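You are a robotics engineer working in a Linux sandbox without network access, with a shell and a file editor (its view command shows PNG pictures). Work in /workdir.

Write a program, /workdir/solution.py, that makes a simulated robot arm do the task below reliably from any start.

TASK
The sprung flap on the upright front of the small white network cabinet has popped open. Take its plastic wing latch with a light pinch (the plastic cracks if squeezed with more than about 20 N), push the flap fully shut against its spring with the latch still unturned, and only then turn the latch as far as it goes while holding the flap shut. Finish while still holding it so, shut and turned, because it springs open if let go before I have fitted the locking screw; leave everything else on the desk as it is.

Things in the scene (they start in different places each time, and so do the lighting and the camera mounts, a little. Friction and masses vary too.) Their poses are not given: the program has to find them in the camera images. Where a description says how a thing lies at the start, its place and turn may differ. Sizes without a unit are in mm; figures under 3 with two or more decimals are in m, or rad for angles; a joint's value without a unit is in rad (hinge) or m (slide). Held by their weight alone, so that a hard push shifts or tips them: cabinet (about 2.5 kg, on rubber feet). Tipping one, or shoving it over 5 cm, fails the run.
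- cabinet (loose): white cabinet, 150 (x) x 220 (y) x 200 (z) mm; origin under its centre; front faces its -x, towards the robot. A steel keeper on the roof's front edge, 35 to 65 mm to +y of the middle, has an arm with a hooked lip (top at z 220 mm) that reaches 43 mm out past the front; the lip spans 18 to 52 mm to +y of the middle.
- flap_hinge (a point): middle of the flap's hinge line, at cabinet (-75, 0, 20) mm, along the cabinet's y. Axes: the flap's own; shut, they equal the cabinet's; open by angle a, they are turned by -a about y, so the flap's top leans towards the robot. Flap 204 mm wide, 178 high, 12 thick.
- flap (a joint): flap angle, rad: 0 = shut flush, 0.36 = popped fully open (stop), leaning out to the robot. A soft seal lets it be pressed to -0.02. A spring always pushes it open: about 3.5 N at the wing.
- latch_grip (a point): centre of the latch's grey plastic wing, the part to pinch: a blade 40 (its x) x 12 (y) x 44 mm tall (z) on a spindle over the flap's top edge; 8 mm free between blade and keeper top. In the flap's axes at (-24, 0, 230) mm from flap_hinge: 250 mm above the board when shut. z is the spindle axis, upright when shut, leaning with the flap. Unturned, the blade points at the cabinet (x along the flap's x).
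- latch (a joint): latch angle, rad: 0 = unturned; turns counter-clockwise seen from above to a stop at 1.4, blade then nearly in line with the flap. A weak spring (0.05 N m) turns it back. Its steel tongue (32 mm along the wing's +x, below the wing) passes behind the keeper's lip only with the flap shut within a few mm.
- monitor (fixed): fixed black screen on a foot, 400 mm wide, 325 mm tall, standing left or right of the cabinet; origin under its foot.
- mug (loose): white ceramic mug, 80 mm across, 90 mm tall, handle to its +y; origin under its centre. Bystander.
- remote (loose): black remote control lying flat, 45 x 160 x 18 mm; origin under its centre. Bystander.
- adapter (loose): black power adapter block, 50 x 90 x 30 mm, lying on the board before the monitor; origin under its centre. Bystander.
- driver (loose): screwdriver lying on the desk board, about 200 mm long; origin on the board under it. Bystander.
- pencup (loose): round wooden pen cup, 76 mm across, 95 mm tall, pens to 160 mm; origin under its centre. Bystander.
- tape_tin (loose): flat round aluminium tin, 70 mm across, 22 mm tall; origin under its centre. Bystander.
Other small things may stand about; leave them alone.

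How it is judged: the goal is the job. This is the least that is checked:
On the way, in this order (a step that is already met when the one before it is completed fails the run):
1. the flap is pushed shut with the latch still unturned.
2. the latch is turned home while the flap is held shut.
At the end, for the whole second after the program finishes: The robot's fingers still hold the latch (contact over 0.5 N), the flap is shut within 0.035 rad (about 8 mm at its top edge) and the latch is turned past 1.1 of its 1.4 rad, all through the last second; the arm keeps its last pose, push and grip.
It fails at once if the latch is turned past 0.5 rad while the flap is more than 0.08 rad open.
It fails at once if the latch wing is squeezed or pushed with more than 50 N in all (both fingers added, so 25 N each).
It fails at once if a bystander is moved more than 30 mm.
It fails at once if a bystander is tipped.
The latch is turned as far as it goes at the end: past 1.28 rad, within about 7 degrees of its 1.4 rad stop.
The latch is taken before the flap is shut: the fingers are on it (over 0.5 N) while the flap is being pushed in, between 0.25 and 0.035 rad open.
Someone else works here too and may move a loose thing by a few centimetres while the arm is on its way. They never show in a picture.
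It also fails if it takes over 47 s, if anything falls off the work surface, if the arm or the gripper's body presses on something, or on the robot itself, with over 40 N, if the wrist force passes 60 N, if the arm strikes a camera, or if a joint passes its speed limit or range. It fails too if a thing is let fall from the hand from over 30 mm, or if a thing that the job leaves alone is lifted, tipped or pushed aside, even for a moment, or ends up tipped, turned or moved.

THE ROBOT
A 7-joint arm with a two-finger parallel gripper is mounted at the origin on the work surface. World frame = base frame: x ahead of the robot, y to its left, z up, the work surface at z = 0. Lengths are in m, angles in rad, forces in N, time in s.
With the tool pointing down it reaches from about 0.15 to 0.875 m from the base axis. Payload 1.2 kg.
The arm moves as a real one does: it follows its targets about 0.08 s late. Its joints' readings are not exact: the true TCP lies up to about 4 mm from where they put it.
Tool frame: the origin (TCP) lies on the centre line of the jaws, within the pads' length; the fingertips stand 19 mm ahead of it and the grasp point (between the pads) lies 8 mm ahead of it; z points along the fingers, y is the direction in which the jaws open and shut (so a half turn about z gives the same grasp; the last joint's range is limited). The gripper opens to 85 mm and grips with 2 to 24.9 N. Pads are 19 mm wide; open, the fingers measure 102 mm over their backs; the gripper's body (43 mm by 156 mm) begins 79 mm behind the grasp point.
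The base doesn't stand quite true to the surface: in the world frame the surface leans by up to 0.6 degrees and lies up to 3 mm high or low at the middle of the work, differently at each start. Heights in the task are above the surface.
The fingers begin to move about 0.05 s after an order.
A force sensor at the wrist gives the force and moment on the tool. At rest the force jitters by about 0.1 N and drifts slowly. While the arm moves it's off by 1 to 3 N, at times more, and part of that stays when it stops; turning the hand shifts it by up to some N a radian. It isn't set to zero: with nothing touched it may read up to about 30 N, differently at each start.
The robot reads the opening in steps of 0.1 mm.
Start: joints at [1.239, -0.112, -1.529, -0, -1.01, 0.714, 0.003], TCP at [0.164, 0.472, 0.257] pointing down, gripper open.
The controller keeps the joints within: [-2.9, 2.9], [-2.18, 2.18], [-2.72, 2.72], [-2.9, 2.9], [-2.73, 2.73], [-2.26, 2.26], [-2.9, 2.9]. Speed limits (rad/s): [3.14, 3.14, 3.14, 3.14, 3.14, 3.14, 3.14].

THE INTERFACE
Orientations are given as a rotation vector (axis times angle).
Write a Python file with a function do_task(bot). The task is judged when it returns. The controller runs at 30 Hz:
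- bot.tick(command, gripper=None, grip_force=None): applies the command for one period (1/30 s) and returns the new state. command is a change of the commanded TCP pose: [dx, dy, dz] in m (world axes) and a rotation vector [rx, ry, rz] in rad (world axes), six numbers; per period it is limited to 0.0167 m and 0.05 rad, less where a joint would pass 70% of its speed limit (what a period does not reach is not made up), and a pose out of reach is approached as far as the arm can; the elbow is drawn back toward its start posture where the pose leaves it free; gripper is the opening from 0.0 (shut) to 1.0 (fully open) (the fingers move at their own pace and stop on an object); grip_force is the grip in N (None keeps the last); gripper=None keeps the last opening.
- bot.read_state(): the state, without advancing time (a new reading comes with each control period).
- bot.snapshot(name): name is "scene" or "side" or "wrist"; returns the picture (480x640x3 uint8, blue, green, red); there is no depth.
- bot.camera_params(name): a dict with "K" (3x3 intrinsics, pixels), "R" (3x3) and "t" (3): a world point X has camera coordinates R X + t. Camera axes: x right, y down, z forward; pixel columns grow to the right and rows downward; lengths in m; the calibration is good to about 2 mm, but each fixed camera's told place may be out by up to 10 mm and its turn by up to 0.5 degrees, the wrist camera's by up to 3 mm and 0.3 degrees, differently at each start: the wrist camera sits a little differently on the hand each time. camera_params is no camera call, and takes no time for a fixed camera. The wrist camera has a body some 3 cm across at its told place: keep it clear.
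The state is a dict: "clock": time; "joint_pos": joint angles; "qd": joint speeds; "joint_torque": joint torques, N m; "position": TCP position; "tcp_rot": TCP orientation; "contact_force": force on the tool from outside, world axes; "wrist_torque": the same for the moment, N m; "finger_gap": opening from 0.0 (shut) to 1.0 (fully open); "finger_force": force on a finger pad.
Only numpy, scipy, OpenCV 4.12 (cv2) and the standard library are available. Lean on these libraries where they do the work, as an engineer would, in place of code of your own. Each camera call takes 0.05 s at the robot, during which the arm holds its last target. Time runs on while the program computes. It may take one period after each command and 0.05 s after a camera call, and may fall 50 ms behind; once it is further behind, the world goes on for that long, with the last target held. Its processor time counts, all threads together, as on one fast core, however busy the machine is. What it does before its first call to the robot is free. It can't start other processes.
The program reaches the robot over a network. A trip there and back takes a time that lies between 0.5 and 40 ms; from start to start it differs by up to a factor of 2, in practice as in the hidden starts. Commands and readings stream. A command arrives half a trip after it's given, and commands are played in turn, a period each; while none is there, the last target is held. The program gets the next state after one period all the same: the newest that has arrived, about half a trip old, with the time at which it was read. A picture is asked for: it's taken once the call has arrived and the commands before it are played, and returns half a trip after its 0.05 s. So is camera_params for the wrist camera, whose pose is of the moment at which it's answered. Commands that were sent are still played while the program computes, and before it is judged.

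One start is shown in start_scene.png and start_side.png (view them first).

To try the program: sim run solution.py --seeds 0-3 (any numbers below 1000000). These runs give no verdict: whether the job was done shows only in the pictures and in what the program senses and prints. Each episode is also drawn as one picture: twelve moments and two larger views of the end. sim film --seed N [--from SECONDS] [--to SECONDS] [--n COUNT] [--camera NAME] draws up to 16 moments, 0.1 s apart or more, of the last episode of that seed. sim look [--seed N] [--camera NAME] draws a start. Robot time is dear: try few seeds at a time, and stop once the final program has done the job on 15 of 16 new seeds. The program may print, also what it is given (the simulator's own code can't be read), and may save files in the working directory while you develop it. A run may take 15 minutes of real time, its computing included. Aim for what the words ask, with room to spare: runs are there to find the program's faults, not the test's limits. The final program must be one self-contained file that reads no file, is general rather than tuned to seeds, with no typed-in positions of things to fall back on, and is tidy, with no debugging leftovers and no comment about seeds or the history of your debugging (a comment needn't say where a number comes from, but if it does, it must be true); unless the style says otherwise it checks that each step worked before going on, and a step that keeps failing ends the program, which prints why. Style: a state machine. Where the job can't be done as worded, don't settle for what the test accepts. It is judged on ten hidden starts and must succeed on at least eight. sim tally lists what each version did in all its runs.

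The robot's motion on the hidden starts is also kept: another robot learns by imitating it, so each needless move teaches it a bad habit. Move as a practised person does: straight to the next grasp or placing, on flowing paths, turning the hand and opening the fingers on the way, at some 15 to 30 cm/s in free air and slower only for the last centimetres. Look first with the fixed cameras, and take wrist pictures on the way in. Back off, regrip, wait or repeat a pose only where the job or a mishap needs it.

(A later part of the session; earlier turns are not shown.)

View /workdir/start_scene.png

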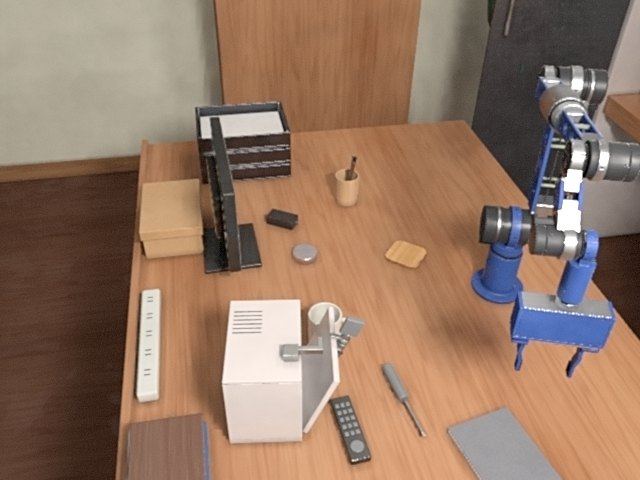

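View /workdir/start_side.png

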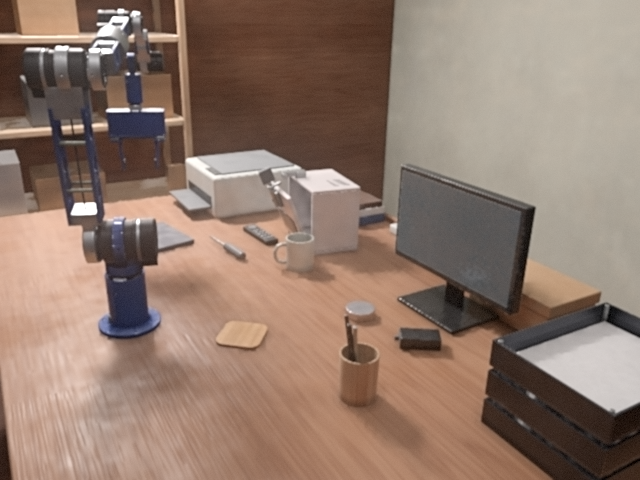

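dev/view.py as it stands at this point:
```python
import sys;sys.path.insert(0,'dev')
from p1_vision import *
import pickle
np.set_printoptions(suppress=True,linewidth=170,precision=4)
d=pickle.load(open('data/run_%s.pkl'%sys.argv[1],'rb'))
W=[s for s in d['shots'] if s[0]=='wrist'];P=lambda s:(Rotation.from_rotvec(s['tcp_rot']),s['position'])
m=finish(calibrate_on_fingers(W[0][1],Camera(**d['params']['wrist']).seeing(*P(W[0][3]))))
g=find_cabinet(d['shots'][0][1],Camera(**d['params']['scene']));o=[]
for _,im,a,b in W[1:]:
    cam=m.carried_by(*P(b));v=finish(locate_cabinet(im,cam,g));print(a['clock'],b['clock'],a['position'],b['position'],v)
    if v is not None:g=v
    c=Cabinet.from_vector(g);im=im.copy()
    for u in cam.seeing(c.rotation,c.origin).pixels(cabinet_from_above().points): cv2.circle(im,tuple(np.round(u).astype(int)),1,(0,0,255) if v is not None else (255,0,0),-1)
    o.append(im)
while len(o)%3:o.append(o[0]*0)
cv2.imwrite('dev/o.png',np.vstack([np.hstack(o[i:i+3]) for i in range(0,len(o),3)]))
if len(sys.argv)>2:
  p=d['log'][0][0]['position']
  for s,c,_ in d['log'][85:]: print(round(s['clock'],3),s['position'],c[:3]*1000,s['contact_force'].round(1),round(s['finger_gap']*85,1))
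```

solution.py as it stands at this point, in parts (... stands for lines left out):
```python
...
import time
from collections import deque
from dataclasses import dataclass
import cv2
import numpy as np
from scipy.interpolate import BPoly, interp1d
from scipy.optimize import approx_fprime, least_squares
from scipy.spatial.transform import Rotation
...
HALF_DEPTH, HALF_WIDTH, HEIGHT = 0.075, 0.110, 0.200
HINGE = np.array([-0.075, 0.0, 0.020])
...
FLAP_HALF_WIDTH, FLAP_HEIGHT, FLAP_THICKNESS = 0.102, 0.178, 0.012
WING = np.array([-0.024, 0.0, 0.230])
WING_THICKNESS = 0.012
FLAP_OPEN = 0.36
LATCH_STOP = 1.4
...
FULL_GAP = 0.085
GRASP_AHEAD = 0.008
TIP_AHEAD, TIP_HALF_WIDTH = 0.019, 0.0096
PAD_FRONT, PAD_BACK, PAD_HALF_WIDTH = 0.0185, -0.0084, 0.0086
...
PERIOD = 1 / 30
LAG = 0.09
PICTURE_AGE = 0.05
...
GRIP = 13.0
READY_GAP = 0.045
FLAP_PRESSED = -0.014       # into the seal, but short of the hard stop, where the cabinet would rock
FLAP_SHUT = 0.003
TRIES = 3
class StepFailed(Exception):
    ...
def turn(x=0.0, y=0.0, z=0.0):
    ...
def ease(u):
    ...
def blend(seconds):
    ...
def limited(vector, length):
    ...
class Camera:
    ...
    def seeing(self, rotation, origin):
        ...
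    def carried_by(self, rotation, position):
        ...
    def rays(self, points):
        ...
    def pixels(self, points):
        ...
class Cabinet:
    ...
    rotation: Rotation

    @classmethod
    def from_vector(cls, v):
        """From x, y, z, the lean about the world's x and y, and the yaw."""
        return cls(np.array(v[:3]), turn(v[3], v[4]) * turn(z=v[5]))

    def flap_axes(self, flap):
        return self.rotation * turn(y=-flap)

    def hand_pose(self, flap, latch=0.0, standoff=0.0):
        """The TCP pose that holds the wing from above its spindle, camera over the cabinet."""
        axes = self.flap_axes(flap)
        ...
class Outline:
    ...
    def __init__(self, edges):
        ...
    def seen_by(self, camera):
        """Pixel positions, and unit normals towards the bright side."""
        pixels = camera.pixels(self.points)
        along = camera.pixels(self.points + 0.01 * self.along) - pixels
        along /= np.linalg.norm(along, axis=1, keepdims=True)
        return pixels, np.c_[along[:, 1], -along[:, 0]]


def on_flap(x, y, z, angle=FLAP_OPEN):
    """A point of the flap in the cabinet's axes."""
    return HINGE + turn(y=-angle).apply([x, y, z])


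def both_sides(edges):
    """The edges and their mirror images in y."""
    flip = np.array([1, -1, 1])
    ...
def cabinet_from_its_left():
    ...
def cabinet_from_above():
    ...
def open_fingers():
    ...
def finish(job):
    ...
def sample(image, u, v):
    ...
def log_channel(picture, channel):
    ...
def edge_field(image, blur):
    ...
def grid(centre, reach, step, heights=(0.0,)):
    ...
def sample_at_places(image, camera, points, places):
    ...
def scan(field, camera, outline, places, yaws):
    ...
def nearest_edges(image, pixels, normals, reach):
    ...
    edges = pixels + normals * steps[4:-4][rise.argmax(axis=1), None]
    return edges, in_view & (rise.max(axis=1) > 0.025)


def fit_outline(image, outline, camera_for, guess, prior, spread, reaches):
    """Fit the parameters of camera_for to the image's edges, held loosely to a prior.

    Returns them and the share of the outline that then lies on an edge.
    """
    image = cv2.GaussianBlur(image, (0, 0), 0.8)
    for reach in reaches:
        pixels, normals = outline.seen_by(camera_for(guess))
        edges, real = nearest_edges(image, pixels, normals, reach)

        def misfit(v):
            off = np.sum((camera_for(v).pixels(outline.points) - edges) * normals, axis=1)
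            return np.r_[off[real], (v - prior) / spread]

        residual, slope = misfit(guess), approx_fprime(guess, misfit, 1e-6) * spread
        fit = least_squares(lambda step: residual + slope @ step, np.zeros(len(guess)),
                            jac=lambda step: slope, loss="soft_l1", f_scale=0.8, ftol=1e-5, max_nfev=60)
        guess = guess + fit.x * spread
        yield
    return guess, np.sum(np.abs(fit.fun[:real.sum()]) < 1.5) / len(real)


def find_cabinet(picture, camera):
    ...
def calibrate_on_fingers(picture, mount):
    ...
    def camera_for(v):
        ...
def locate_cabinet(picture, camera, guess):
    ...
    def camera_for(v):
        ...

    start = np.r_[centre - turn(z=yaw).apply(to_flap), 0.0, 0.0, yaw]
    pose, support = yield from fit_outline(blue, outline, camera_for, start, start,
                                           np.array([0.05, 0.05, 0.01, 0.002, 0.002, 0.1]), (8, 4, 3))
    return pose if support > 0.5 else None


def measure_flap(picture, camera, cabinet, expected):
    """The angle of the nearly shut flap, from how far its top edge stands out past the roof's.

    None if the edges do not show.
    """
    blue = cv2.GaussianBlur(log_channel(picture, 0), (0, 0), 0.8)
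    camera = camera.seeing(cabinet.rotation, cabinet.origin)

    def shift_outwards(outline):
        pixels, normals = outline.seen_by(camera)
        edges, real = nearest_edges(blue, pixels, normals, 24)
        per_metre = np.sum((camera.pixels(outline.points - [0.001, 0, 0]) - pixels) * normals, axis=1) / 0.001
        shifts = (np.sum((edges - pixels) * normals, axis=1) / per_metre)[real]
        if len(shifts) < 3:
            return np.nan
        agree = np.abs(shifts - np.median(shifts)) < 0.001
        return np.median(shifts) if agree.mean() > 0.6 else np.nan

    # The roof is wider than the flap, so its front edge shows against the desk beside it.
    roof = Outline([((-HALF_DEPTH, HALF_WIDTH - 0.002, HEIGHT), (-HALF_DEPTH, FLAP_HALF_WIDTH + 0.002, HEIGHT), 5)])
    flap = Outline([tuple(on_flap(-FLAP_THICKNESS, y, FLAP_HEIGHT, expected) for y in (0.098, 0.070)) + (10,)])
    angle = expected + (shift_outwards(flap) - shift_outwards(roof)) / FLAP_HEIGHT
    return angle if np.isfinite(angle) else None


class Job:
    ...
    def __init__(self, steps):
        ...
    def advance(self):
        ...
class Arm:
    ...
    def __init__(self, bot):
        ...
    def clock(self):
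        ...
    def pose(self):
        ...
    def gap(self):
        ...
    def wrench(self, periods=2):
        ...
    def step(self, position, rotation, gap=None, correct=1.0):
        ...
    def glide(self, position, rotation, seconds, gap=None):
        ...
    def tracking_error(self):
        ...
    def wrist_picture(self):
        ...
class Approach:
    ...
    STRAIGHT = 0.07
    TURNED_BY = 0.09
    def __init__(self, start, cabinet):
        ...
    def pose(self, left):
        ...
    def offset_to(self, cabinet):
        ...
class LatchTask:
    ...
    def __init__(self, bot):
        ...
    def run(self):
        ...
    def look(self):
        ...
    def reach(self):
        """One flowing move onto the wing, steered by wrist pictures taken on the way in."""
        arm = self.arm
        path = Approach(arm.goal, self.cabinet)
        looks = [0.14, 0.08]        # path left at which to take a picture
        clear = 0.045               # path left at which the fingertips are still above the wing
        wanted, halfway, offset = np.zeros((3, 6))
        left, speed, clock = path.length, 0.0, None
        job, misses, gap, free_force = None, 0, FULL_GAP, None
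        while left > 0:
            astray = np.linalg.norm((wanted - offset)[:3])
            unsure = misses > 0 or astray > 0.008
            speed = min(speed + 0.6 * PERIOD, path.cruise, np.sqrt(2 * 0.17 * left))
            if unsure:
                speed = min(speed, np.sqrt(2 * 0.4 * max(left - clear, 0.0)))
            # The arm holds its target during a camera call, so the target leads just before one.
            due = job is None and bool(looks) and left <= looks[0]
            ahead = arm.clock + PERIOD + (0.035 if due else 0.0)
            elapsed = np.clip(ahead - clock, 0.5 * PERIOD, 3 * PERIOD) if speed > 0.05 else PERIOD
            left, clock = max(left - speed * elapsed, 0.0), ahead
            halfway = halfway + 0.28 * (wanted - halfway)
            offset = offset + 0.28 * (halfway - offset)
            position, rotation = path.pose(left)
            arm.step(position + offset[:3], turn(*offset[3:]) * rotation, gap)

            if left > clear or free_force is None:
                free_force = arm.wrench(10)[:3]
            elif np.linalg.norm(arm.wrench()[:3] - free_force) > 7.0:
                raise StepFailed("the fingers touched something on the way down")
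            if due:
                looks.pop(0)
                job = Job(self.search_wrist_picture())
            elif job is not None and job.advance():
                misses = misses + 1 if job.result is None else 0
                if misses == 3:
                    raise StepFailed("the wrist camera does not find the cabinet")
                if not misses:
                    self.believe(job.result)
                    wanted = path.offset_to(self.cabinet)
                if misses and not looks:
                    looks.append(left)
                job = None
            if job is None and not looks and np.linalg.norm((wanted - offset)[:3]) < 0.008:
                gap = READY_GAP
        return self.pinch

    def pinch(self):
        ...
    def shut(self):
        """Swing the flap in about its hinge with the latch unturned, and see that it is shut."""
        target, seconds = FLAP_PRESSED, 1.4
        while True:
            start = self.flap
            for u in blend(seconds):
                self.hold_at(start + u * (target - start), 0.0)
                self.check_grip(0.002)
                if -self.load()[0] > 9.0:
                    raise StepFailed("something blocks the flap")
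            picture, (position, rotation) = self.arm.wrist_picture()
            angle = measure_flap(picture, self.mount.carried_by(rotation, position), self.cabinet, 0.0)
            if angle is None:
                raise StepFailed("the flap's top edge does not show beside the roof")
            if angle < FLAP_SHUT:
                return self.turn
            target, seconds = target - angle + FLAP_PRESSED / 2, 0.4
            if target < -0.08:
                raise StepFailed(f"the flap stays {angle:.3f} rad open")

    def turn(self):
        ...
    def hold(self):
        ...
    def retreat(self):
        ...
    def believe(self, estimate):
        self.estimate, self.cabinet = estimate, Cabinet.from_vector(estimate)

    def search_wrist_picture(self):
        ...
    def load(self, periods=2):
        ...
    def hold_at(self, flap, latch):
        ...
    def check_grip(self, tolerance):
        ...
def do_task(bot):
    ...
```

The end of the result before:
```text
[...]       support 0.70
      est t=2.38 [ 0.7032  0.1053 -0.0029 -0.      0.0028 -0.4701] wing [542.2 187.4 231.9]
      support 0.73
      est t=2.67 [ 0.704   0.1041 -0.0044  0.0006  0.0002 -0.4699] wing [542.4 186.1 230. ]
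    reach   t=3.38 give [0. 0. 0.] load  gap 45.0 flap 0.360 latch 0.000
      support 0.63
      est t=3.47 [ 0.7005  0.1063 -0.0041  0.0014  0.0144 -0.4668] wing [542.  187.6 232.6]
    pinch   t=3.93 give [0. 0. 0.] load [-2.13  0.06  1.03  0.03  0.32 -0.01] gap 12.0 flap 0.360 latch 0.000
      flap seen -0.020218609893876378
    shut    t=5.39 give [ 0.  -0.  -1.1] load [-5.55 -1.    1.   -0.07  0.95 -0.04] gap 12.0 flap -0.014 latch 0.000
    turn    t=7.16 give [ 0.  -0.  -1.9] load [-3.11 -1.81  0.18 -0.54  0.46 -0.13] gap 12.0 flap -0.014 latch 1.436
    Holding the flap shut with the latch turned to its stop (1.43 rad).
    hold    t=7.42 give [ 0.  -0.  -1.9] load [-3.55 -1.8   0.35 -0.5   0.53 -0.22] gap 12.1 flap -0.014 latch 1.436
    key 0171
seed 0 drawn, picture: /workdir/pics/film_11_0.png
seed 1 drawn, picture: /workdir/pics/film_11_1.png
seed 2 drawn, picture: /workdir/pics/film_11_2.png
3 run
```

```bash
cd /workdir; cat > dev/view.py <<'E'
import sys;sys.path.insert(0,'.')
from solution import *
import pickle
np.set_printoptions(suppress=True,linewidth=170,precision=4)
o=[]
for key in sys.argv[1].split(','):
    d=pickle.load(open('data/run_%s.pkl'%key,'rb'))
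    W=[s for s in d['shots'] if s[0]=='wrist'];P=lambda s:(Rotation.from_rotvec(s['tcp_rot']),s['position'])
    m=finish(calibrate_on_fingers(W[0][1],Camera(**d['params']['wrist']).seeing(*P(W[0][2]))))
    g=find_cabinet([s for s in d['shots'] if s[0]=='scene'][0][1],Camera(**d['params']['scene']))
    for k,(_,im,a,b) in enumerate(W[1:5]+W[-1:]):
        cam=m.carried_by(*P(a));im=im.copy()
        if k<3:
            v=finish(locate_cabinet(im,cam,g))
            if v is not None:g=v
        c=Cabinet.from_vector(g)
        if k<4:
          for u in cam.seeing(c.rotation,c.origin).pixels(cabinet_from_above().points if k<3 else cabinet_from_above().points[:17]): cv2.circle(im,tuple(np.round(u).astype(int)),1,(0,0,255),-1)
        if k>=2:o.append(im)
cv2.imwrite('dev/o.png',np.vstack([np.hstack(o[i:i+3]) for i in range(0,len(o),3)]))
E
python3 dev/view.py 3421,5285,0171
```

View /workdir/dev/o.png

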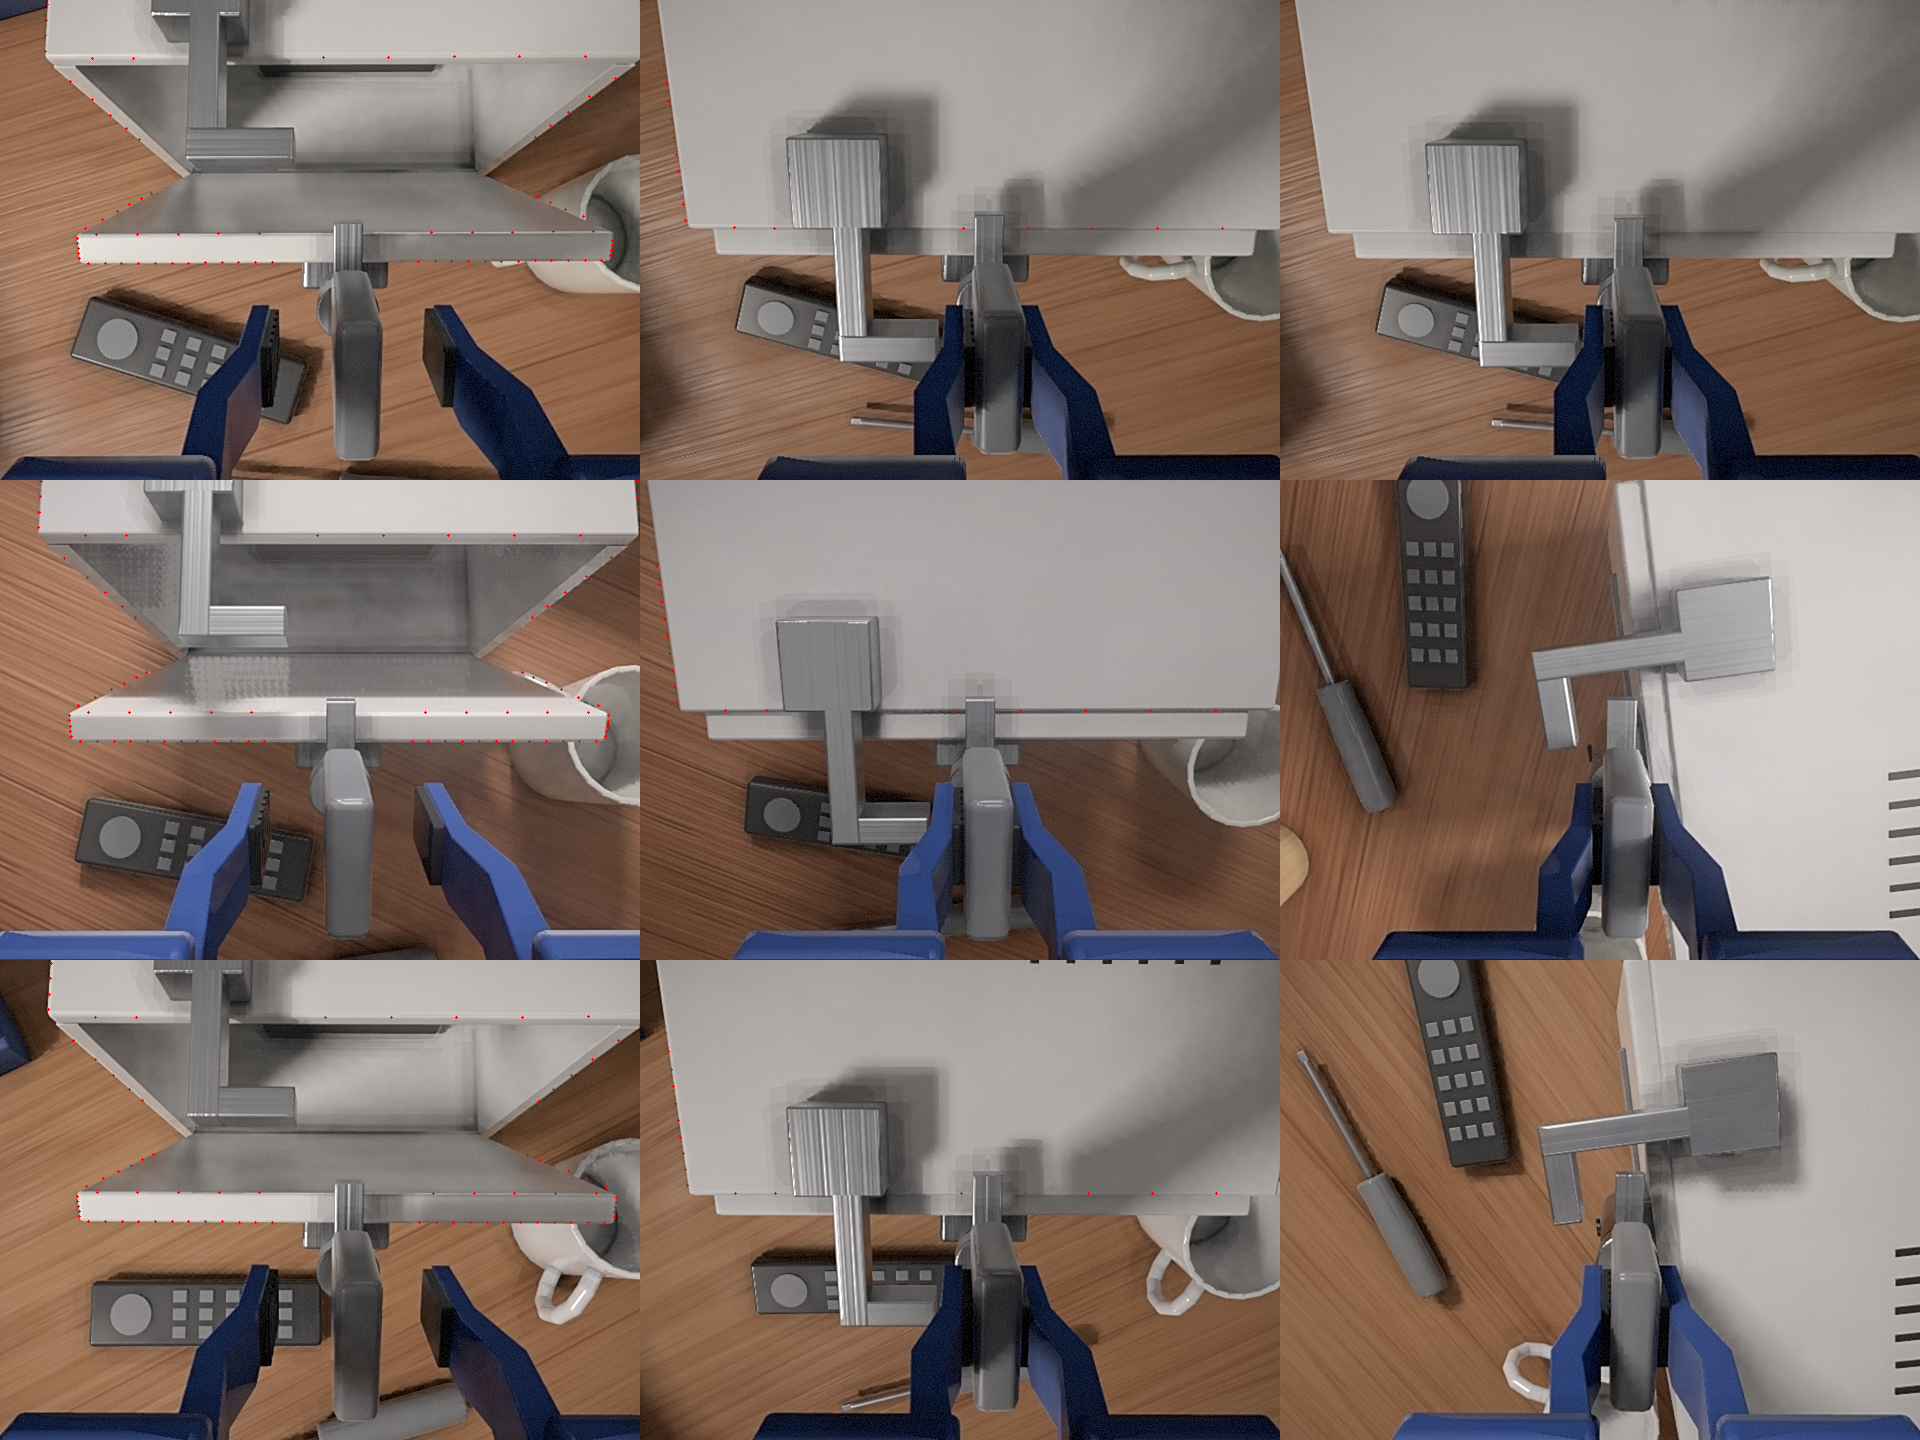

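```bash
cd /workdir; python3 - <<'E'
s=open('dev/p1_vision.py').read()
a=s.index("def measure_flap")
s=s[:a]+'''def measure_flap(picture, camera, cabinet):
    """The angle of the nearly shut flap, from how far its top edge stands out past the roof's.

    None if the edges do not show.
    """
    blue = cv2.GaussianBlur(log_channel(picture, 0), (0, 0), 0.8)
    camera = camera.seeing(cabinet.rotation, cabinet.origin)

    def shift_of(start, end, direction):
        """How far along the direction the edge shows from where it was expected."""
        edge = Outline([(start, end, 9)])
        pixels, normals = edge.seen_by(camera)
        found, real = nearest_edges(blue, pixels, normals, 24)
        per_mm = np.sum((camera.pixels(edge.points + 0.001 * np.array(direction)) - pixels) * normals, axis=1)
        shifts = 0.001 * (np.sum((found - pixels) * normals, axis=1) / per_mm)[real]
        if len(shifts) < 4 or np.median(np.abs(shifts - np.median(shifts))) > 0.0007:
            return None
        return np.median(shifts)

    front, flap_front = -HALF_DEPTH, -HALF_DEPTH - FLAP_THICKNESS
    side = shift_of((front + 0.025, HALF_WIDTH, HEIGHT), (front + 0.008, HALF_WIDTH, HEIGHT), (0, 1, 0))
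    if side is None:
        return None
    # The roof is wider than the flap, so its front edge shows against the desk beside it.
    roof = shift_of((front, HALF_WIDTH + side - 0.002, HEIGHT),
                    (front, FLAP_HALF_WIDTH + side + 0.002, HEIGHT), (-1, 0, 0))
    top = HINGE[2] + FLAP_HEIGHT
    flap = shift_of((flap_front, 0.098 + side, top), (flap_front, 0.072 + side, top), (-1, 0, 0))
    return None if roof is None or flap is None else (flap - roof) / FLAP_HEIGHT
'''
s=s.replace('''def on_flap(x, y, z, angle=FLAP_OPEN):
    """A point of the flap in the cabinet's axes."""
    return HINGE + turn(y=-angle)''','''def on_flap(x, y, z):
    """A point of the open flap in the cabinet's axes."""
    return HINGE + turn(y=-FLAP_OPEN)''')
s=s.replace('''    return guess, np.sum(np.abs(fit.fun[:real.sum()]) < 1.5) / len(real)''','''    in_view = np.all((pixels > 0) & (pixels < image.shape[::-1]), axis=1)
    return guess, np.sum(np.abs(fit.fun[:real.sum()]) < 2.0) / max(in_view.sum(), 0.7 * len(real))''')
s=s.replace("the share of the outline that then lies on an edge","the share of the outline in view that then lies on an edge")
open('dev/p1_vision.py','w').write(s)
s=open('dev/p3_task.py').read()
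s=s.replace("self.cabinet, 0.0)\n            if angle","self.cabinet)\n            if angle")
open('dev/p3_task.py','w').write(s)
E
cat dev/p1_vision.py dev/p2_arm.py dev/p3_task.py > solution.py
cat > dev/t8.py <<'E'
import sys;sys.path.insert(0,'.')
from solution import *
import solution as S,pickle
np.set_printoptions(suppress=True,linewidth=170,precision=2)
fo=S.fit_outline
def f2(*a):
    r=yield from fo(*a);print('  sup %.2f'%r[1],end='');return r
S.fit_outline=f2
for key in sys.argv[1].split(','):
    d=pickle.load(open('data/run_%s.pkl'%key,'rb'))
    W=[s for s in d['shots'] if s[0]=='wrist'];P=lambda s:(Rotation.from_rotvec(s['tcp_rot']),s['position'])
    m=finish(calibrate_on_fingers(W[0][1],Camera(**d['params']['wrist']).seeing(*P(W[0][2]))))
    g=find_cabinet([s for s in d['shots'] if s[0]=='scene'][0][1],Camera(**d['params']['scene']))
    for k in range(1,len(W)-1):
        _,im,a,b=W[k];cam=m.carried_by(*P(a))
        if a['finger_gap']>.3: g=finish(locate_cabinet(im,cam,g));c=Cabinet.from_vector(g);t0=b['clock']
        else:
            s=[s for s,_,_ in d['log'] if s['clock']>t0 and s['finger_force']>5][0]
            e=lambda s,f:c.flap_axes(f).inv().apply(s['position']-c.hand_pose(f)[0])*1000
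            print('\n',key,'seen',round(measure_flap(im,cam,c),4),'e grasp',e(s,.36),'e shut',e(a,-.014),e(b,-.014),'e end',e(d['log'][-1][0],-.014))
E
python3 dev/t8.py 3421,5285,0171
python3 - <<'E'
import sys;sys.path.insert(0,'/workdir')
from solution import *
import pickle
np.set_printoptions(suppress=True,linewidth=170,precision=2)
d=pickle.load(open('/workdir/data/run_0171.pkl','rb'));c=Cabinet.from_vector([0.7005,0.1063,-0.0041,0.0014,0.0144,-0.4668])
L=d['log'];z=[s for s,_,_ in L if 3.6<s['clock']<3.7][0]
for i,(s,cm,g) in enumerate(L):
    if s['clock']>2.9 and (i%3==0 or s['clock']<4 or s['clock']>6.8):
        r=c.rotation.inv().apply(s['position']-c.origin)-HINGE;a=np.arctan2(-r[0],r[2])-np.arctan2(.024,.238);ax=c.flap_axes(a).inv()
        print('%.2f a %.4f rad %.1f y %.1f'%(s['clock'],a,np.hypot(r[0],r[2])*1000-239.2,r[1]*1000),ax.apply(s['contact_force']-z['contact_force']),'Tz %.3f'%ax.apply(s['wrist_torque']-z['wrist_torque'])[2],'%.1f %.1f'%(s['finger_gap']*85,s['finger_force']))
E
```

```text
  sup 1.00  sup 0.85  sup 0.86  sup 0.822.91 a 0.3474 rad 30.9 y 1.3 [-0.09 -0.5  -0.77] Tz 0.003 67.7 0.0
2.94 a 0.3495 rad 27.1 y 1.2 [-0.63  0.23 -0.44] Tz -0.003 63.3 0.0
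2.98 a 0.3506 rad 23.6 y 1.3 [ 0.05  0.15 -0.35] Tz 0.003 59.1 0.0
3.01 a 0.3518 rad 20.3 y 1.2 [-0.32  0.03 -0.27] Tz 0.002 54.8 0.0
3.04 a 0.3532 rad 17.3 y 1.0 [ 0.25  0.04 -0.3 ] Tz 0.002 50.4 0.0
3.08 a 0.3542 rad 14.5 y 0.9 [-0.37  0.13 -0.44] Tz -0.003 47.7 0.0
3.11 a 0.3549 rad 12.0 y 0.8 [-0.2   0.43 -0.4 ] Tz -0.002 46.3 0.0
3.14 a 0.3558 rad 9.7 y 0.7 [-0.08 -0.1  -0.26] Tz -0.004 45.7 0.0
3.17 a 0.3567 rad 7.6 y 0.6 [-0.06  0.06 -0.35] Tz -0.002 45.4 0.0
3.21 a 0.3577 rad 5.7 y 0.6 [-0.15 -0.18 -0.43] Tz 0.009 45.1 0.0
3.24 a 0.3585 rad 4.0 y 0.6 [-0.06 -0.11 -0.57] Tz 0.001 45.1 0.0
3.27 a 0.3594 rad 2.6 y 0.6 [-0.36  0.21 -0.64] Tz 0.002 45.0 0.0
3.31 a 0.3602 rad 1.3 y 0.5 [ 0.15 -0.06 -0.36] Tz -0.004 45.0 0.0
3.34 a 0.3608 rad 0.2 y 0.4 [ 0.26  0.22 -0.2 ] Tz 0.002 45.0 0.0
3.38 a 0.3614 rad -0.7 y 0.3 [-0.16  0.12 -0.07] Tz 0.003 45.0 0.0
3.41 a 0.3617 rad -1.3 y 0.2 [-0.21  0.36 -0.27] Tz 0.004 45.0 0.0
3.57 a 0.3617 rad -1.9 y 0.2 [-0.15  0.26 -0.21] Tz -0.007 45.0 0.0
3.60 a 0.3620 rad -1.9 y 0.2 [-0.1   0.16 -0.14] Tz 0.008 44.8 0.0
3.63 a 0.3631 rad -1.9 y 0.4 [0. 0. 0.] Tz 0.000 42.9 0.0
3.67 a 0.3662 rad -2.2 y 0.5 [ 0.43 -0.01 -0.12] Tz -0.004 39.7 0.0
3.70 a 0.3718 rad -2.4 y 0.3 [-0.19 -0.31 -0.49] Tz 0.001 36.0 0.0
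3.73 a 0.3752 rad -2.2 y 0.5 [-0.53 -0.3  -0.57] Tz 0.000 31.8 0.0
3.77 a 0.3754 rad -1.7 y 1.3 [-0.65  0.39 -0.23] Tz -0.004 27.7 0.0
3.80 a 0.3745 rad -1.0 y 1.9 [-0.01  0.58  0.09] Tz -0.011 23.4 0.0
3.83 a 0.3736 rad -0.5 y 2.2 [-0.85  0.75  0.2 ] Tz 0.001 19.0 0.0
3.87 a 0.3713 rad -0.3 y 1.4 [ 0.12 -0.55 -0.39] Tz 0.007 14.8 1.0
3.90 a 0.3715 rad -0.4 y 0.1 [-2.39 -0.3   1.24] Tz -0.004 12.0 13.0
3.93 a 0.3701 rad -0.4 y 0.0 [-1.99  0.11  0.28] Tz -0.018 12.0 13.0
3.97 a 0.3710 rad -0.4 y 0.1 [-1.   -0.78 -1.33] Tz -0.022 12.0 13.0
4.00 a 0.3712 rad -0.4 y 0.1 [-1.19 -0.68 -0.56] Tz -0.020 12.0 13.0
4.10 a 0.3698 rad -0.3 y 0.0 [-2.69 -0.12 -1.01] Tz -0.023 12.0 13.0
4.20 a 0.3650 rad -0.4 y -0.0 [-4.07  0.03 -0.57] Tz -0.026 12.0 13.0
4.30 a 0.3471 rad -0.3 y -0.0 [-4.04  0.18 -1.15] Tz -0.025 12.0 13.0
4.40 a 0.3185 rad -0.3 y -0.1 [-4.85 -0.47 -0.91] Tz -0.026 12.0 13.0
4.50 a 0.2817 rad -0.3 y -0.2 [-5.27 -0.    0.54] Tz -0.020 12.0 13.0
4.60 a 0.2371 rad -0.2 y -0.3 [-4.32 -0.26 -0.15] Tz -0.017 12.0 13.0
4.70 a 0.1881 rad -0.2 y -0.5 [-4.22 -0.75  0.39] Tz -0.015 12.0 13.0
4.80 a 0.1383 rad -0.2 y -0.6 [-4.37  0.1  -0.5 ] Tz -0.011 12.0 13.0
4.90 a 0.0915 rad -0.1 y -0.8 [-4.38 -0.6  -0.03] Tz -0.018 12.0 13.0
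5.00 a 0.0517 rad -0.1 y -0.9 [-4.71 -0.78 -0.9 ] Tz -0.012 12.0 13.0
5.10 a 0.0210 rad -0.2 y -1.0 [-3.75 -0.53 -0.17] Tz -0.019 12.0 13.0
5.20 a 0.0002 rad -0.1 y -1.0 [-4.2  -0.79  0.24] Tz -0.021 12.0 13.0
5.30 a -0.0079 rad -0.1 y -1.0 [-5.45 -1.09  0.69] Tz -0.040 12.0 13.0
5.46 a -0.0081 rad -0.1 y -1.0 [-5.4  -1.43  0.36] Tz -0.045 12.0 13.0
5.56 a -0.0082 rad -0.2 y -1.0 [-5.82 -1.52  0.41] Tz -0.055 12.0 13.0
5.66 a -0.0083 rad -0.1 y -1.1 [-5.33 -1.93 -0.09] Tz -0.054 12.0 13.0
5.76 a -0.0084 rad -0.1 y -1.3 [-4.45 -2.36  0.63] Tz -0.048 12.0 13.0
5.86 a -0.0088 rad -0.2 y -1.5 [-4.79 -3.27  0.51] Tz -0.046 12.0 13.0
5.96 a -0.0093 rad -0.2 y -1.6 [-5.4  -2.47  0.07] Tz -0.036 12.0 13.0
6.06 a -0.0098 rad -0.1 y -1.8 [-4.9  -2.95  1.23] Tz -0.028 12.0 13.0
6.16 a -0.0105 rad -0.2 y -2.0 [-4.25 -2.35  0.4 ] Tz -0.026 12.0 13.0
6.26 a -0.0112 rad -0.2 y -2.2 [-3.66 -3.39  0.38] Tz -0.020 12.0 13.0
6.36 a -0.0120 rad -0.2 y -2.3 [-4.4  -2.08 -0.11] Tz -0.013 12.0 13.0
6.46 a -0.0129 rad -0.2 y -2.4 [-3.38 -1.99 -0.03] Tz -0.005 12.0 13.0
6.56 a -0.0136 rad -0.3 y -2.5 [-2.51 -2.07 -0.87] Tz -0.007 12.0 13.0
6.66 a -0.0141 rad -0.3 y -2.5 [-3.21 -2.56 -1.15] Tz 0.000 12.0 13.0
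6.76 a -0.0146 rad -0.2 y -2.6 [-2.59 -1.69 -1.01] Tz 0.008 12.0 13.0
6.83 a -0.0146 rad -0.3 y -2.5 [-2.68 -1.78 -0.85] Tz -0.001 12.0 13.0
6.86 a -0.0147 rad -0.3 y -2.6 [-2.79 -1.85 -0.7 ] Tz 0.007 12.0 13.0
6.89 a -0.0148 rad -0.3 y -2.6 [-2.89 -1.95 -0.23] Tz 0.004 12.0 13.0
6.92 a -0.0149 rad -0.3 y -2.6 [-2.96 -1.95 -0.16] Tz -0.001 12.0 13.0
6.96 a -0.0148 rad -0.3 y -2.6 [-3.07 -1.9  -0.34] Tz 0.010 12.0 13.0
6.99 a -0.0149 rad -0.3 y -2.6 [-3.01 -2.23 -0.31] Tz 0.004 12.0 13.0
7.03 a -0.0150 rad -0.3 y -2.6 [-3.15 -1.83 -0.39] Tz 0.005 12.0 13.0
7.06 a -0.0151 rad -0.3 y -2.6 [-3.13 -2.01 -0.3 ] Tz 0.008 12.0 13.0
7.09 a -0.0151 rad -0.3 y -2.6 [-3.18 -2.1  -0.34] Tz -0.042 12.0 13.0
7.12 a -0.0150 rad -0.3 y -2.6 [-3.   -1.94 -0.16] Tz -0.103 12.0 13.1
7.16 a -0.0149 rad -0.3 y -2.6 [-3.13 -1.98 -0.08] Tz -0.155 12.0 13.1
7.19 a -0.0147 rad -0.3 y -2.5 [-3.17 -1.88 -0.1 ] Tz -0.192 12.1 13.1
7.22 a -0.0148 rad -0.3 y -2.5 [-3.35 -1.86 -0.23] Tz -0.198 12.1 13.1
7.26 a -0.0147 rad -0.3 y -2.5 [-3.33 -2.04 -0.04] Tz -0.209 12.1 13.2
7.29 a -0.0147 rad -0.3 y -2.5 [-3.41 -2.03  0.  ] Tz -0.215 12.1 13.2
7.33 a -0.0148 rad -0.3 y -2.5 [-3.44 -1.96 -0.04] Tz -0.225 12.1 13.2
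7.36 a -0.0147 rad -0.3 y -2.5 [-3.47 -1.92  0.03] Tz -0.227 12.1 13.2
7.39 a -0.0147 rad -0.3 y -2.5 [-3.52 -1.96  0.05] Tz -0.225 12.1 13.2
7.42 a -0.0148 rad -0.3 y -2.5 [-3.49 -1.96  0.04] Tz -0.225 12.1 13.2
Traceback (most recent call last):
  File "/workdir/dev/t8.py", line 20, in <module>
    print('\n',key,'seen',round(measure_flap(im,cam,c),4),'e grasp',e(s,.36),'e shut',e(a,-.014),e(b,-.014),'e end',e(d['log'][-1][0],-.014))
                          ~~~~~^^^^^^^^^^^^^^^^^^^^^^^^^^
TypeError: type NoneType doesn't define __round__ method
```

```bash
cd /workdir; sed 's/        if len(shifts) < 4 or/        print(np.round(shifts*1000,1),real,pixels[[0,-1]],found[[0,-1]])\n        if len(shifts) < 4 or/' solution.py > /tmp/solution.py; sed "s#insert(0,'.')#insert(0,'/tmp')#" dev/t8.py > /tmp/t8.py; python3 /tmp/t8.py 3421 2>&1 | head -20; python3 -c "
import pickle,cv2
d=pickle.load(open('data/run_3421.pkl','rb'));W=[s for s in d['shots'] if s[0]=='wrist']
cv2.imwrite('dev/o.png',cv2.resize(W[4][1][150:300,0:200],None,fx=5,fy=5))"
```

View /workdir/dev/o.png

```text
  sup 1.00  sup 0.85  sup 0.86  sup 0.82[-0.7 -0.8 -0.8 -0.6 -0.7 -0.7 -0.6 -0.6 -0.7] [ True  True  True  True  True  True  True  True  True] [[ 37.04 162.11]
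 [ 43.   203.66]] [[ 39.02 161.83]
 [ 44.98 203.38]]
[0.2 0.2 0.2 0.2 0.2 0.2 0.2 0.2 0.2] [ True  True  True  True  True  True  True  True  True] [[ 54.41 227.45]
 [ 64.05 227.46]] [[ 54.41 227.95]
 [ 64.05 227.96]]
[-1.1 -1.1  9.2  7.2  7.7  3.6  7.6  4.4 -0.8] [ True  True  True  True  True  True  True  True  True] [[ 90.92 256.88]
 [151.91 256.93]] [[ 90.92 254.13]
 [151.91 254.93]]
Traceback (most recent call last):
  File "/tmp/t8.py", line 20, in <module>
    print('\n',key,'seen',round(measure_flap(im,cam,c),4),'e grasp',e(s,.36),'e shut',e(a,-.014),e(b,-.014),'e end',e(d['log'][-1][0],-.014))
                          ~~~~~^^^^^^^^^^^^^^^^^^^^^^^^^^
TypeError: type NoneType doesn't define __round__ method
```

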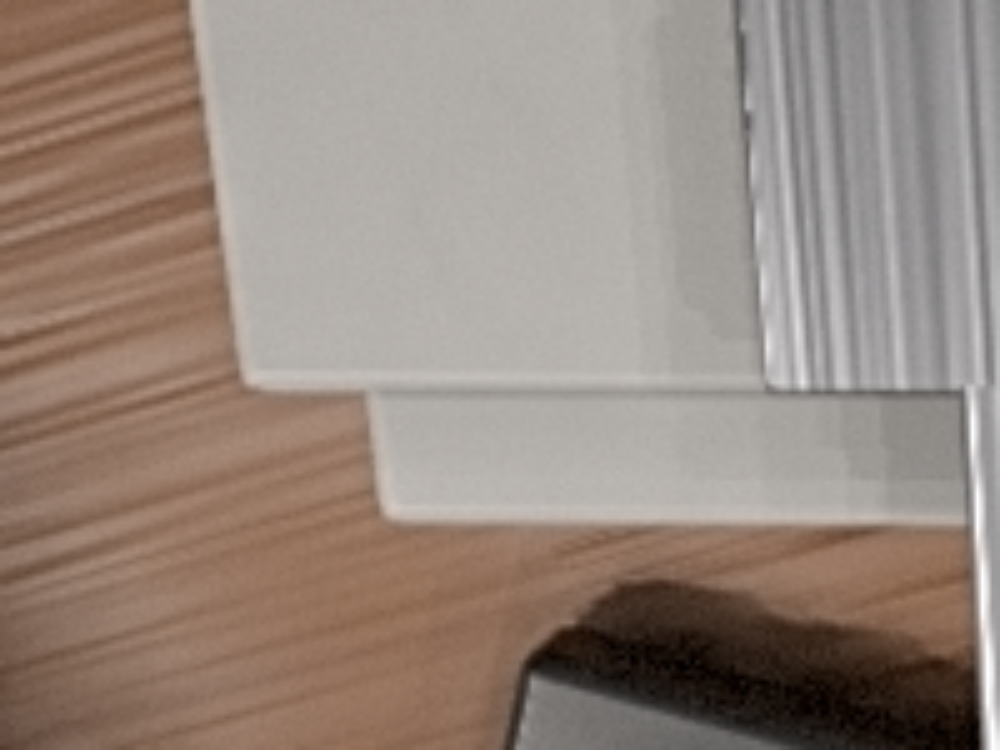

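```bash
cd /workdir; python3 - <<'E'
s=open('dev/p1_vision.py').read()
a=s.index("    def shift_of(");b=s.index("    front, flap_front")
s=s[:a]+'''    def shift_of(start, end, outwards):
        """How far out from where it was expected this white edge shows."""
        shifts = np.arange(-0.012, 0.012, 0.0002)
        profiles = sample_at_places(blue, camera, np.linspace(start, end, 15), np.outer(shifts, outwards))
        drop = np.median(profiles[:-6] - profiles[6:], axis=1)
        return shifts[3 + drop.argmax()] if drop.max() > 12 else None

'''+s[b:]
s=s.replace('''    blue = cv2.GaussianBlur(log_channel(picture, 0), (0, 0), 0.8)
    camera = camera.seeing(cabinet''','''    blue = picture[:, :, 0].astype(np.float32)
    camera = camera.seeing(cabinet''').replace("0.072 + side","0.068 + side")
s=s.replace('''    def flap_axes(self''','''    def upright(self, yaw):
        """The upright cabinet with its wing in the same place; the lean is too small to measure."""
        wing, rotation = on_flap(*WING), turn(z=yaw)
        return Cabinet(self.origin + self.rotation.apply(wing) - rotation.apply(wing), rotation)

    def flap_axes(self''')
open('dev/p1_vision.py','w').write(s)
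s=open('dev/p3_task.py').read()
s=s.replace("estimate, Cabinet.from_vector(estimate)","estimate, Cabinet.from_vector(estimate).upright(estimate[5])")
s=s.replace('''                raise StepFailed("the flap's top edge does not show beside the roof")
''','''                print("The flap's edge does not show: judging it by the hand's position.")
                short = (self.cabinet.hand_pose(0.0)[0] - position) @ self.cabinet.rotation.apply([1, 0, 0])
                angle = short / WING[2]
''')
open('dev/p3_task.py','w').write(s)
E
cat dev/p1_vision.py dev/p2_arm.py dev/p3_task.py > solution.py; python3 dev/t8.py 3421,5285,0171;  cat solution.py dev/wrap.py > dev/dbg.py; sim run dev/dbg.py --seeds 0,5,7,8
```

```text
  sup 1.00  sup 0.85  sup 0.86  sup 0.82
 3421 seen -0.0056 e grasp [-1.8   0.16 -0.79] e shut [-3.36 -0.64 -1.33] [-2.89 -0.63 -1.25] e end [-2.23 -0.69 -1.79]
  sup 0.90  sup 0.84  sup 0.86
 3421 seen -0.0011 e grasp [ 0.5   0.06 -1.44] e shut [-2.6  -0.49 -2.11] [-1.79 -0.5  -2.04] e end [-2.54 -0.46 -1.74]
  sup 0.88  sup 0.85  sup 0.86
 3421 seen -0.0079 e grasp [-0.8   0.03 -1.23] e shut [-2.38 -0.75 -1.78] [-1.78 -0.73 -1.74] e end [-2.38 -0.75 -1.78]
  sup 1.00  sup 0.92  sup 0.86  sup 0.81
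 5285 seen -0.0022 e grasp [ 0.61 -0.21 -1.43] e shut [-2.13 -0.95 -2.67] [-1.7  -0.96 -2.61] e end [ 0.35 -0.48 -2.3 ]
  sup 1.00  sup 0.89  sup 0.88  sup 0.90
 0171 seen -0.0202 e grasp [-2.7   0.01 -0.7 ] e shut [-1.38 -1.07 -0.38] [-1.37 -1.05 -0.34] e end [ 0.24 -2.56 -0.35]
seed 0: ran (8.51 s, 0.05 s of it while the program computed)
  peaks (forces smoothed over 0.04 s; joint_speed as a share of its limit): {'wrist_N': 7.37, 'joint_speed': 0.42}
  printed:
      support 1.00
      est t=0.07 [ 0.663  0.189  0.     0.     0.    -0.3  ] wing [489.8 242.6 234.3]
    look    t=0.07 give [0. 0. 0.] load  gap 85.0 flap 0.360 latch 0.000
      support 0.85
      est t=2.17 [ 0.6746  0.1973 -0.0011 -0.0002  0.0065 -0.2785] wing [501.7 247.2 234.3]
      support 0.86
      est t=2.50 [ 0.6726  0.1971 -0.0004  0.001   0.0137 -0.2764] wing [501.3 246.3 236.3]
    reach   t=3.13 give [0. 0. 0.] load  gap 45.0 flap 0.360 latch 0.000
      support 0.81
      est t=3.23 [ 0.6748  0.1961  0.0007  0.0011  0.001  -0.2811] wing [500.9 246.2 235.2]
    pinch   t=3.67 give [ 0. -0. -0.] load [-0.83 -1.47  2.95 -0.25  0.1  -0.  ] gap 12.0 flap 0.360 latch 0.000
      flap seen -0.06516853932584286
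    shut    t=5.14 give [ 0.  -3.3  0.4] load [-4.37 -1.7  -0.57 -0.1   0.63 -0.08] gap 12.0 flap -0.014 latch 0.000
    turn    t=6.88 give [ 0.  -3.3 -2.3] load [-12.4    5.47   2.39  -0.3    0.96  -0.16] gap 12.0 flap -0.014 latch 1.429
    Holding the flap shut with the latch turned to its stop (1.43 rad).
    hold    t=7.14 give [ 0.  -3.3 -2.1] load [-12.76   5.64   2.09  -0.23   0.99  -0.3 ] gap 12.1 flap -0.014 latch 1.429
    key 3421
seed 5: ran (10.32 s, 0.06 s of it while the program computed)
  peaks (forces smoothed over 0.04 s; joint_speed as a share of its limit): {'wrist_N': 7.78, 'joint_speed': 0.43}
  printed:
      support 1.00
      est t=0.06 [ 0.588 -0.378  0.     0.     0.    -0.225] wing [ 411.3 -337.6  234.3]
    look    t=0.06 give [0. 0. 0.] load  gap 85.0 flap 0.360 latch 0.000
      support 0.99
      est t=3.50 [ 0.583  -0.3699 -0.0078  0.0011  0.0077 -0.2224] wing [ 407.9 -330.1  227.9]
      support 0.99
      est t=3.78 [ 0.5818 -0.3694 -0.0081  0.0009  0.0101 -0.222 ] wing [ 407.2 -329.7  228. ]
    reach   t=4.45 give [0. 0. 0.] load  gap 45.0 flap 0.360 latch 0.000
      support 0.96
      est t=4.54 [ 0.5816 -0.3689 -0.0085  0.004   0.0121 -0.2218] wing [ 407.5 -329.9  228. ]
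    pinch   t=5.00 give [ 0.  0. -0.] load [ 0.58  0.37 -1.62  0.17 -0.14  0.  ] gap 12.0 flap 0.360 latch 0.000
      flap seen 0.005617977528089902
      flap seen -0.02022471910112365
    shut    t=6.91 give [ 0.  -0.5 -0.7] load [-1.49 -2.9  -2.99 -0.52  0.5   0.41] gap 12.0 flap -0.027 latch 0.000
    turn    t=8.71 give [ 0.  -0.5 -3.5] load [-8.39 -1.16  1.31 -0.61  1.12 -0.38] gap 12.0 flap -0.027 latch 1.442
    Holding the flap shut with the latch turned to its stop (1.43 rad).
    hold    t=8.97 give [ 0.  -0.5 -3.5] load [-8.7  -1.1   1.36 -0.57  1.12 -0.48] gap 12.1 flap -0.027 latch 1.442
    key 9679
seed 7: ran (9.28 s, 0.07 s of it while the program computed)
  peaks (forces smoothed over 0.04 s; joint_speed as a share of its limit): {'wrist_N': 5.58, 'joint_speed': 0.41}
  printed:
      support 1.00
      est t=0.06 [ 0.645 -0.117  0.     0.     0.     0.02 ] wing [ 463.7 -120.6  234.3]
    look    t=0.06 give [0. 0. 0.] load  gap 85.0 flap 0.360 latch 0.000
      support 0.97
      est t=2.91 [ 0.6567 -0.1203 -0.0029 -0.0001  0.0024  0.0337] wing [ 476.1 -126.3  231.8]
      support 0.99
      est t=3.17 [ 0.6563 -0.1203 -0.0031  0.0004  0.0042  0.0338] wing [ 476.  -126.5  231.9]
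    reach   t=3.87 give [0. 0. 0.] load  gap 45.0 flap 0.360 latch 0.000
      support 0.95
      est t=3.96 [ 0.6561 -0.1199 -0.0029  0.0032  0.0055  0.0336] wing [ 476.1 -126.8  232.3]
    pinch   t=4.42 give [ 0.   0.  -0.1] load [ 0.64 -0.38 -1.74  0.05 -0.04  0.  ] gap 12.0 flap 0.360 latch 0.000
      flap seen 0.0
    shut    t=5.88 give [0.  0.4 0.6] load [-3.64  0.05  1.06  0.2   0.8   0.18] gap 12.0 flap -0.014 latch 0.000
    turn    t=7.65 give [ 0.   0.4 -1.1] load [-2.48  1.61 -0.13 -0.47  0.52 -0.23] gap 12.0 flap -0.014 latch 1.436
    Holding the flap shut with the latch turned to its stop (1.43 rad).
    hold    t=7.92 give [ 0.   0.4 -1.2] load [-2.66  1.05  0.38 -0.52  0.5  -0.35] gap 12.1 flap -0.014 latch 1.436
    key 9514
seed 8: ran (8.67 s, 0.05 s of it while the program computed)
  peaks (forces smoothed over 0.04 s; joint_speed as a share of its limit): {'wrist_N': 5.06, 'joint_speed': 0.42}
  printed:
      support 1.00
      est t=0.06 [0.66  0.252 0.    0.    0.    0.17 ] wing [481.3 221.3 234.3]
    look    t=0.06 give [0. 0. 0.] load  gap 85.0 flap 0.360 latch 0.000
      support 0.93
      est t=2.01 [ 0.6533  0.2614 -0.0047 -0.0013  0.0031  0.1849] wing [475.8 228.3 230.2]
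      support 0.92
      est t=2.34 [ 0.6534  0.2617 -0.0082 -0.0004  0.0034  0.1847] wing [476.  228.5 226.7]
    reach   t=2.98 give [0. 0. 0.] load  gap 45.0 flap 0.360 latch 0.000
      support 0.96
      est t=3.07 [ 0.6513  0.2617 -0.0057  0.0001  0.0111  0.1861] wing [475.7 228.2 230.5]
    pinch   t=3.85 give [ 0.  0. -0.] load [ 0.87 -0.1  -2.15 -0.16 -0.13 -0.  ] gap 12.0 flap 0.360 latch 0.000
      flap seen -0.002247191011235961
    shut    t=5.31 give [ 0.   0.3 -2.6] load [-3.42  0.16  1.72  0.08  0.64 -0.02] gap 12.0 flap -0.014 latch 0.000
    turn    t=7.04 give [ 0.   0.3 -2.4] load [-0.37 -5.78  2.23  0.37  0.81 -0.24] gap 12.0 flap -0.014 latch 1.429
    Holding the flap shut with the latch turned to its stop (1.43 rad).
    hold    t=7.31 give [ 0.   0.3 -2.2] load [-0.24 -5.27  2.02  0.55  0.78 -0.37] gap 12.1 flap -0.014 latch 1.429
    key 1965
seed 0 drawn, picture: /workdir/pics/film_15_0.png
seed 5 drawn, picture: /workdir/pics/film_15_5.png
seed 7 drawn, picture: /workdir/pics/film_15_7.png
seed 8 drawn, picture: /workdir/pics/film_15_8.png
4 run
```

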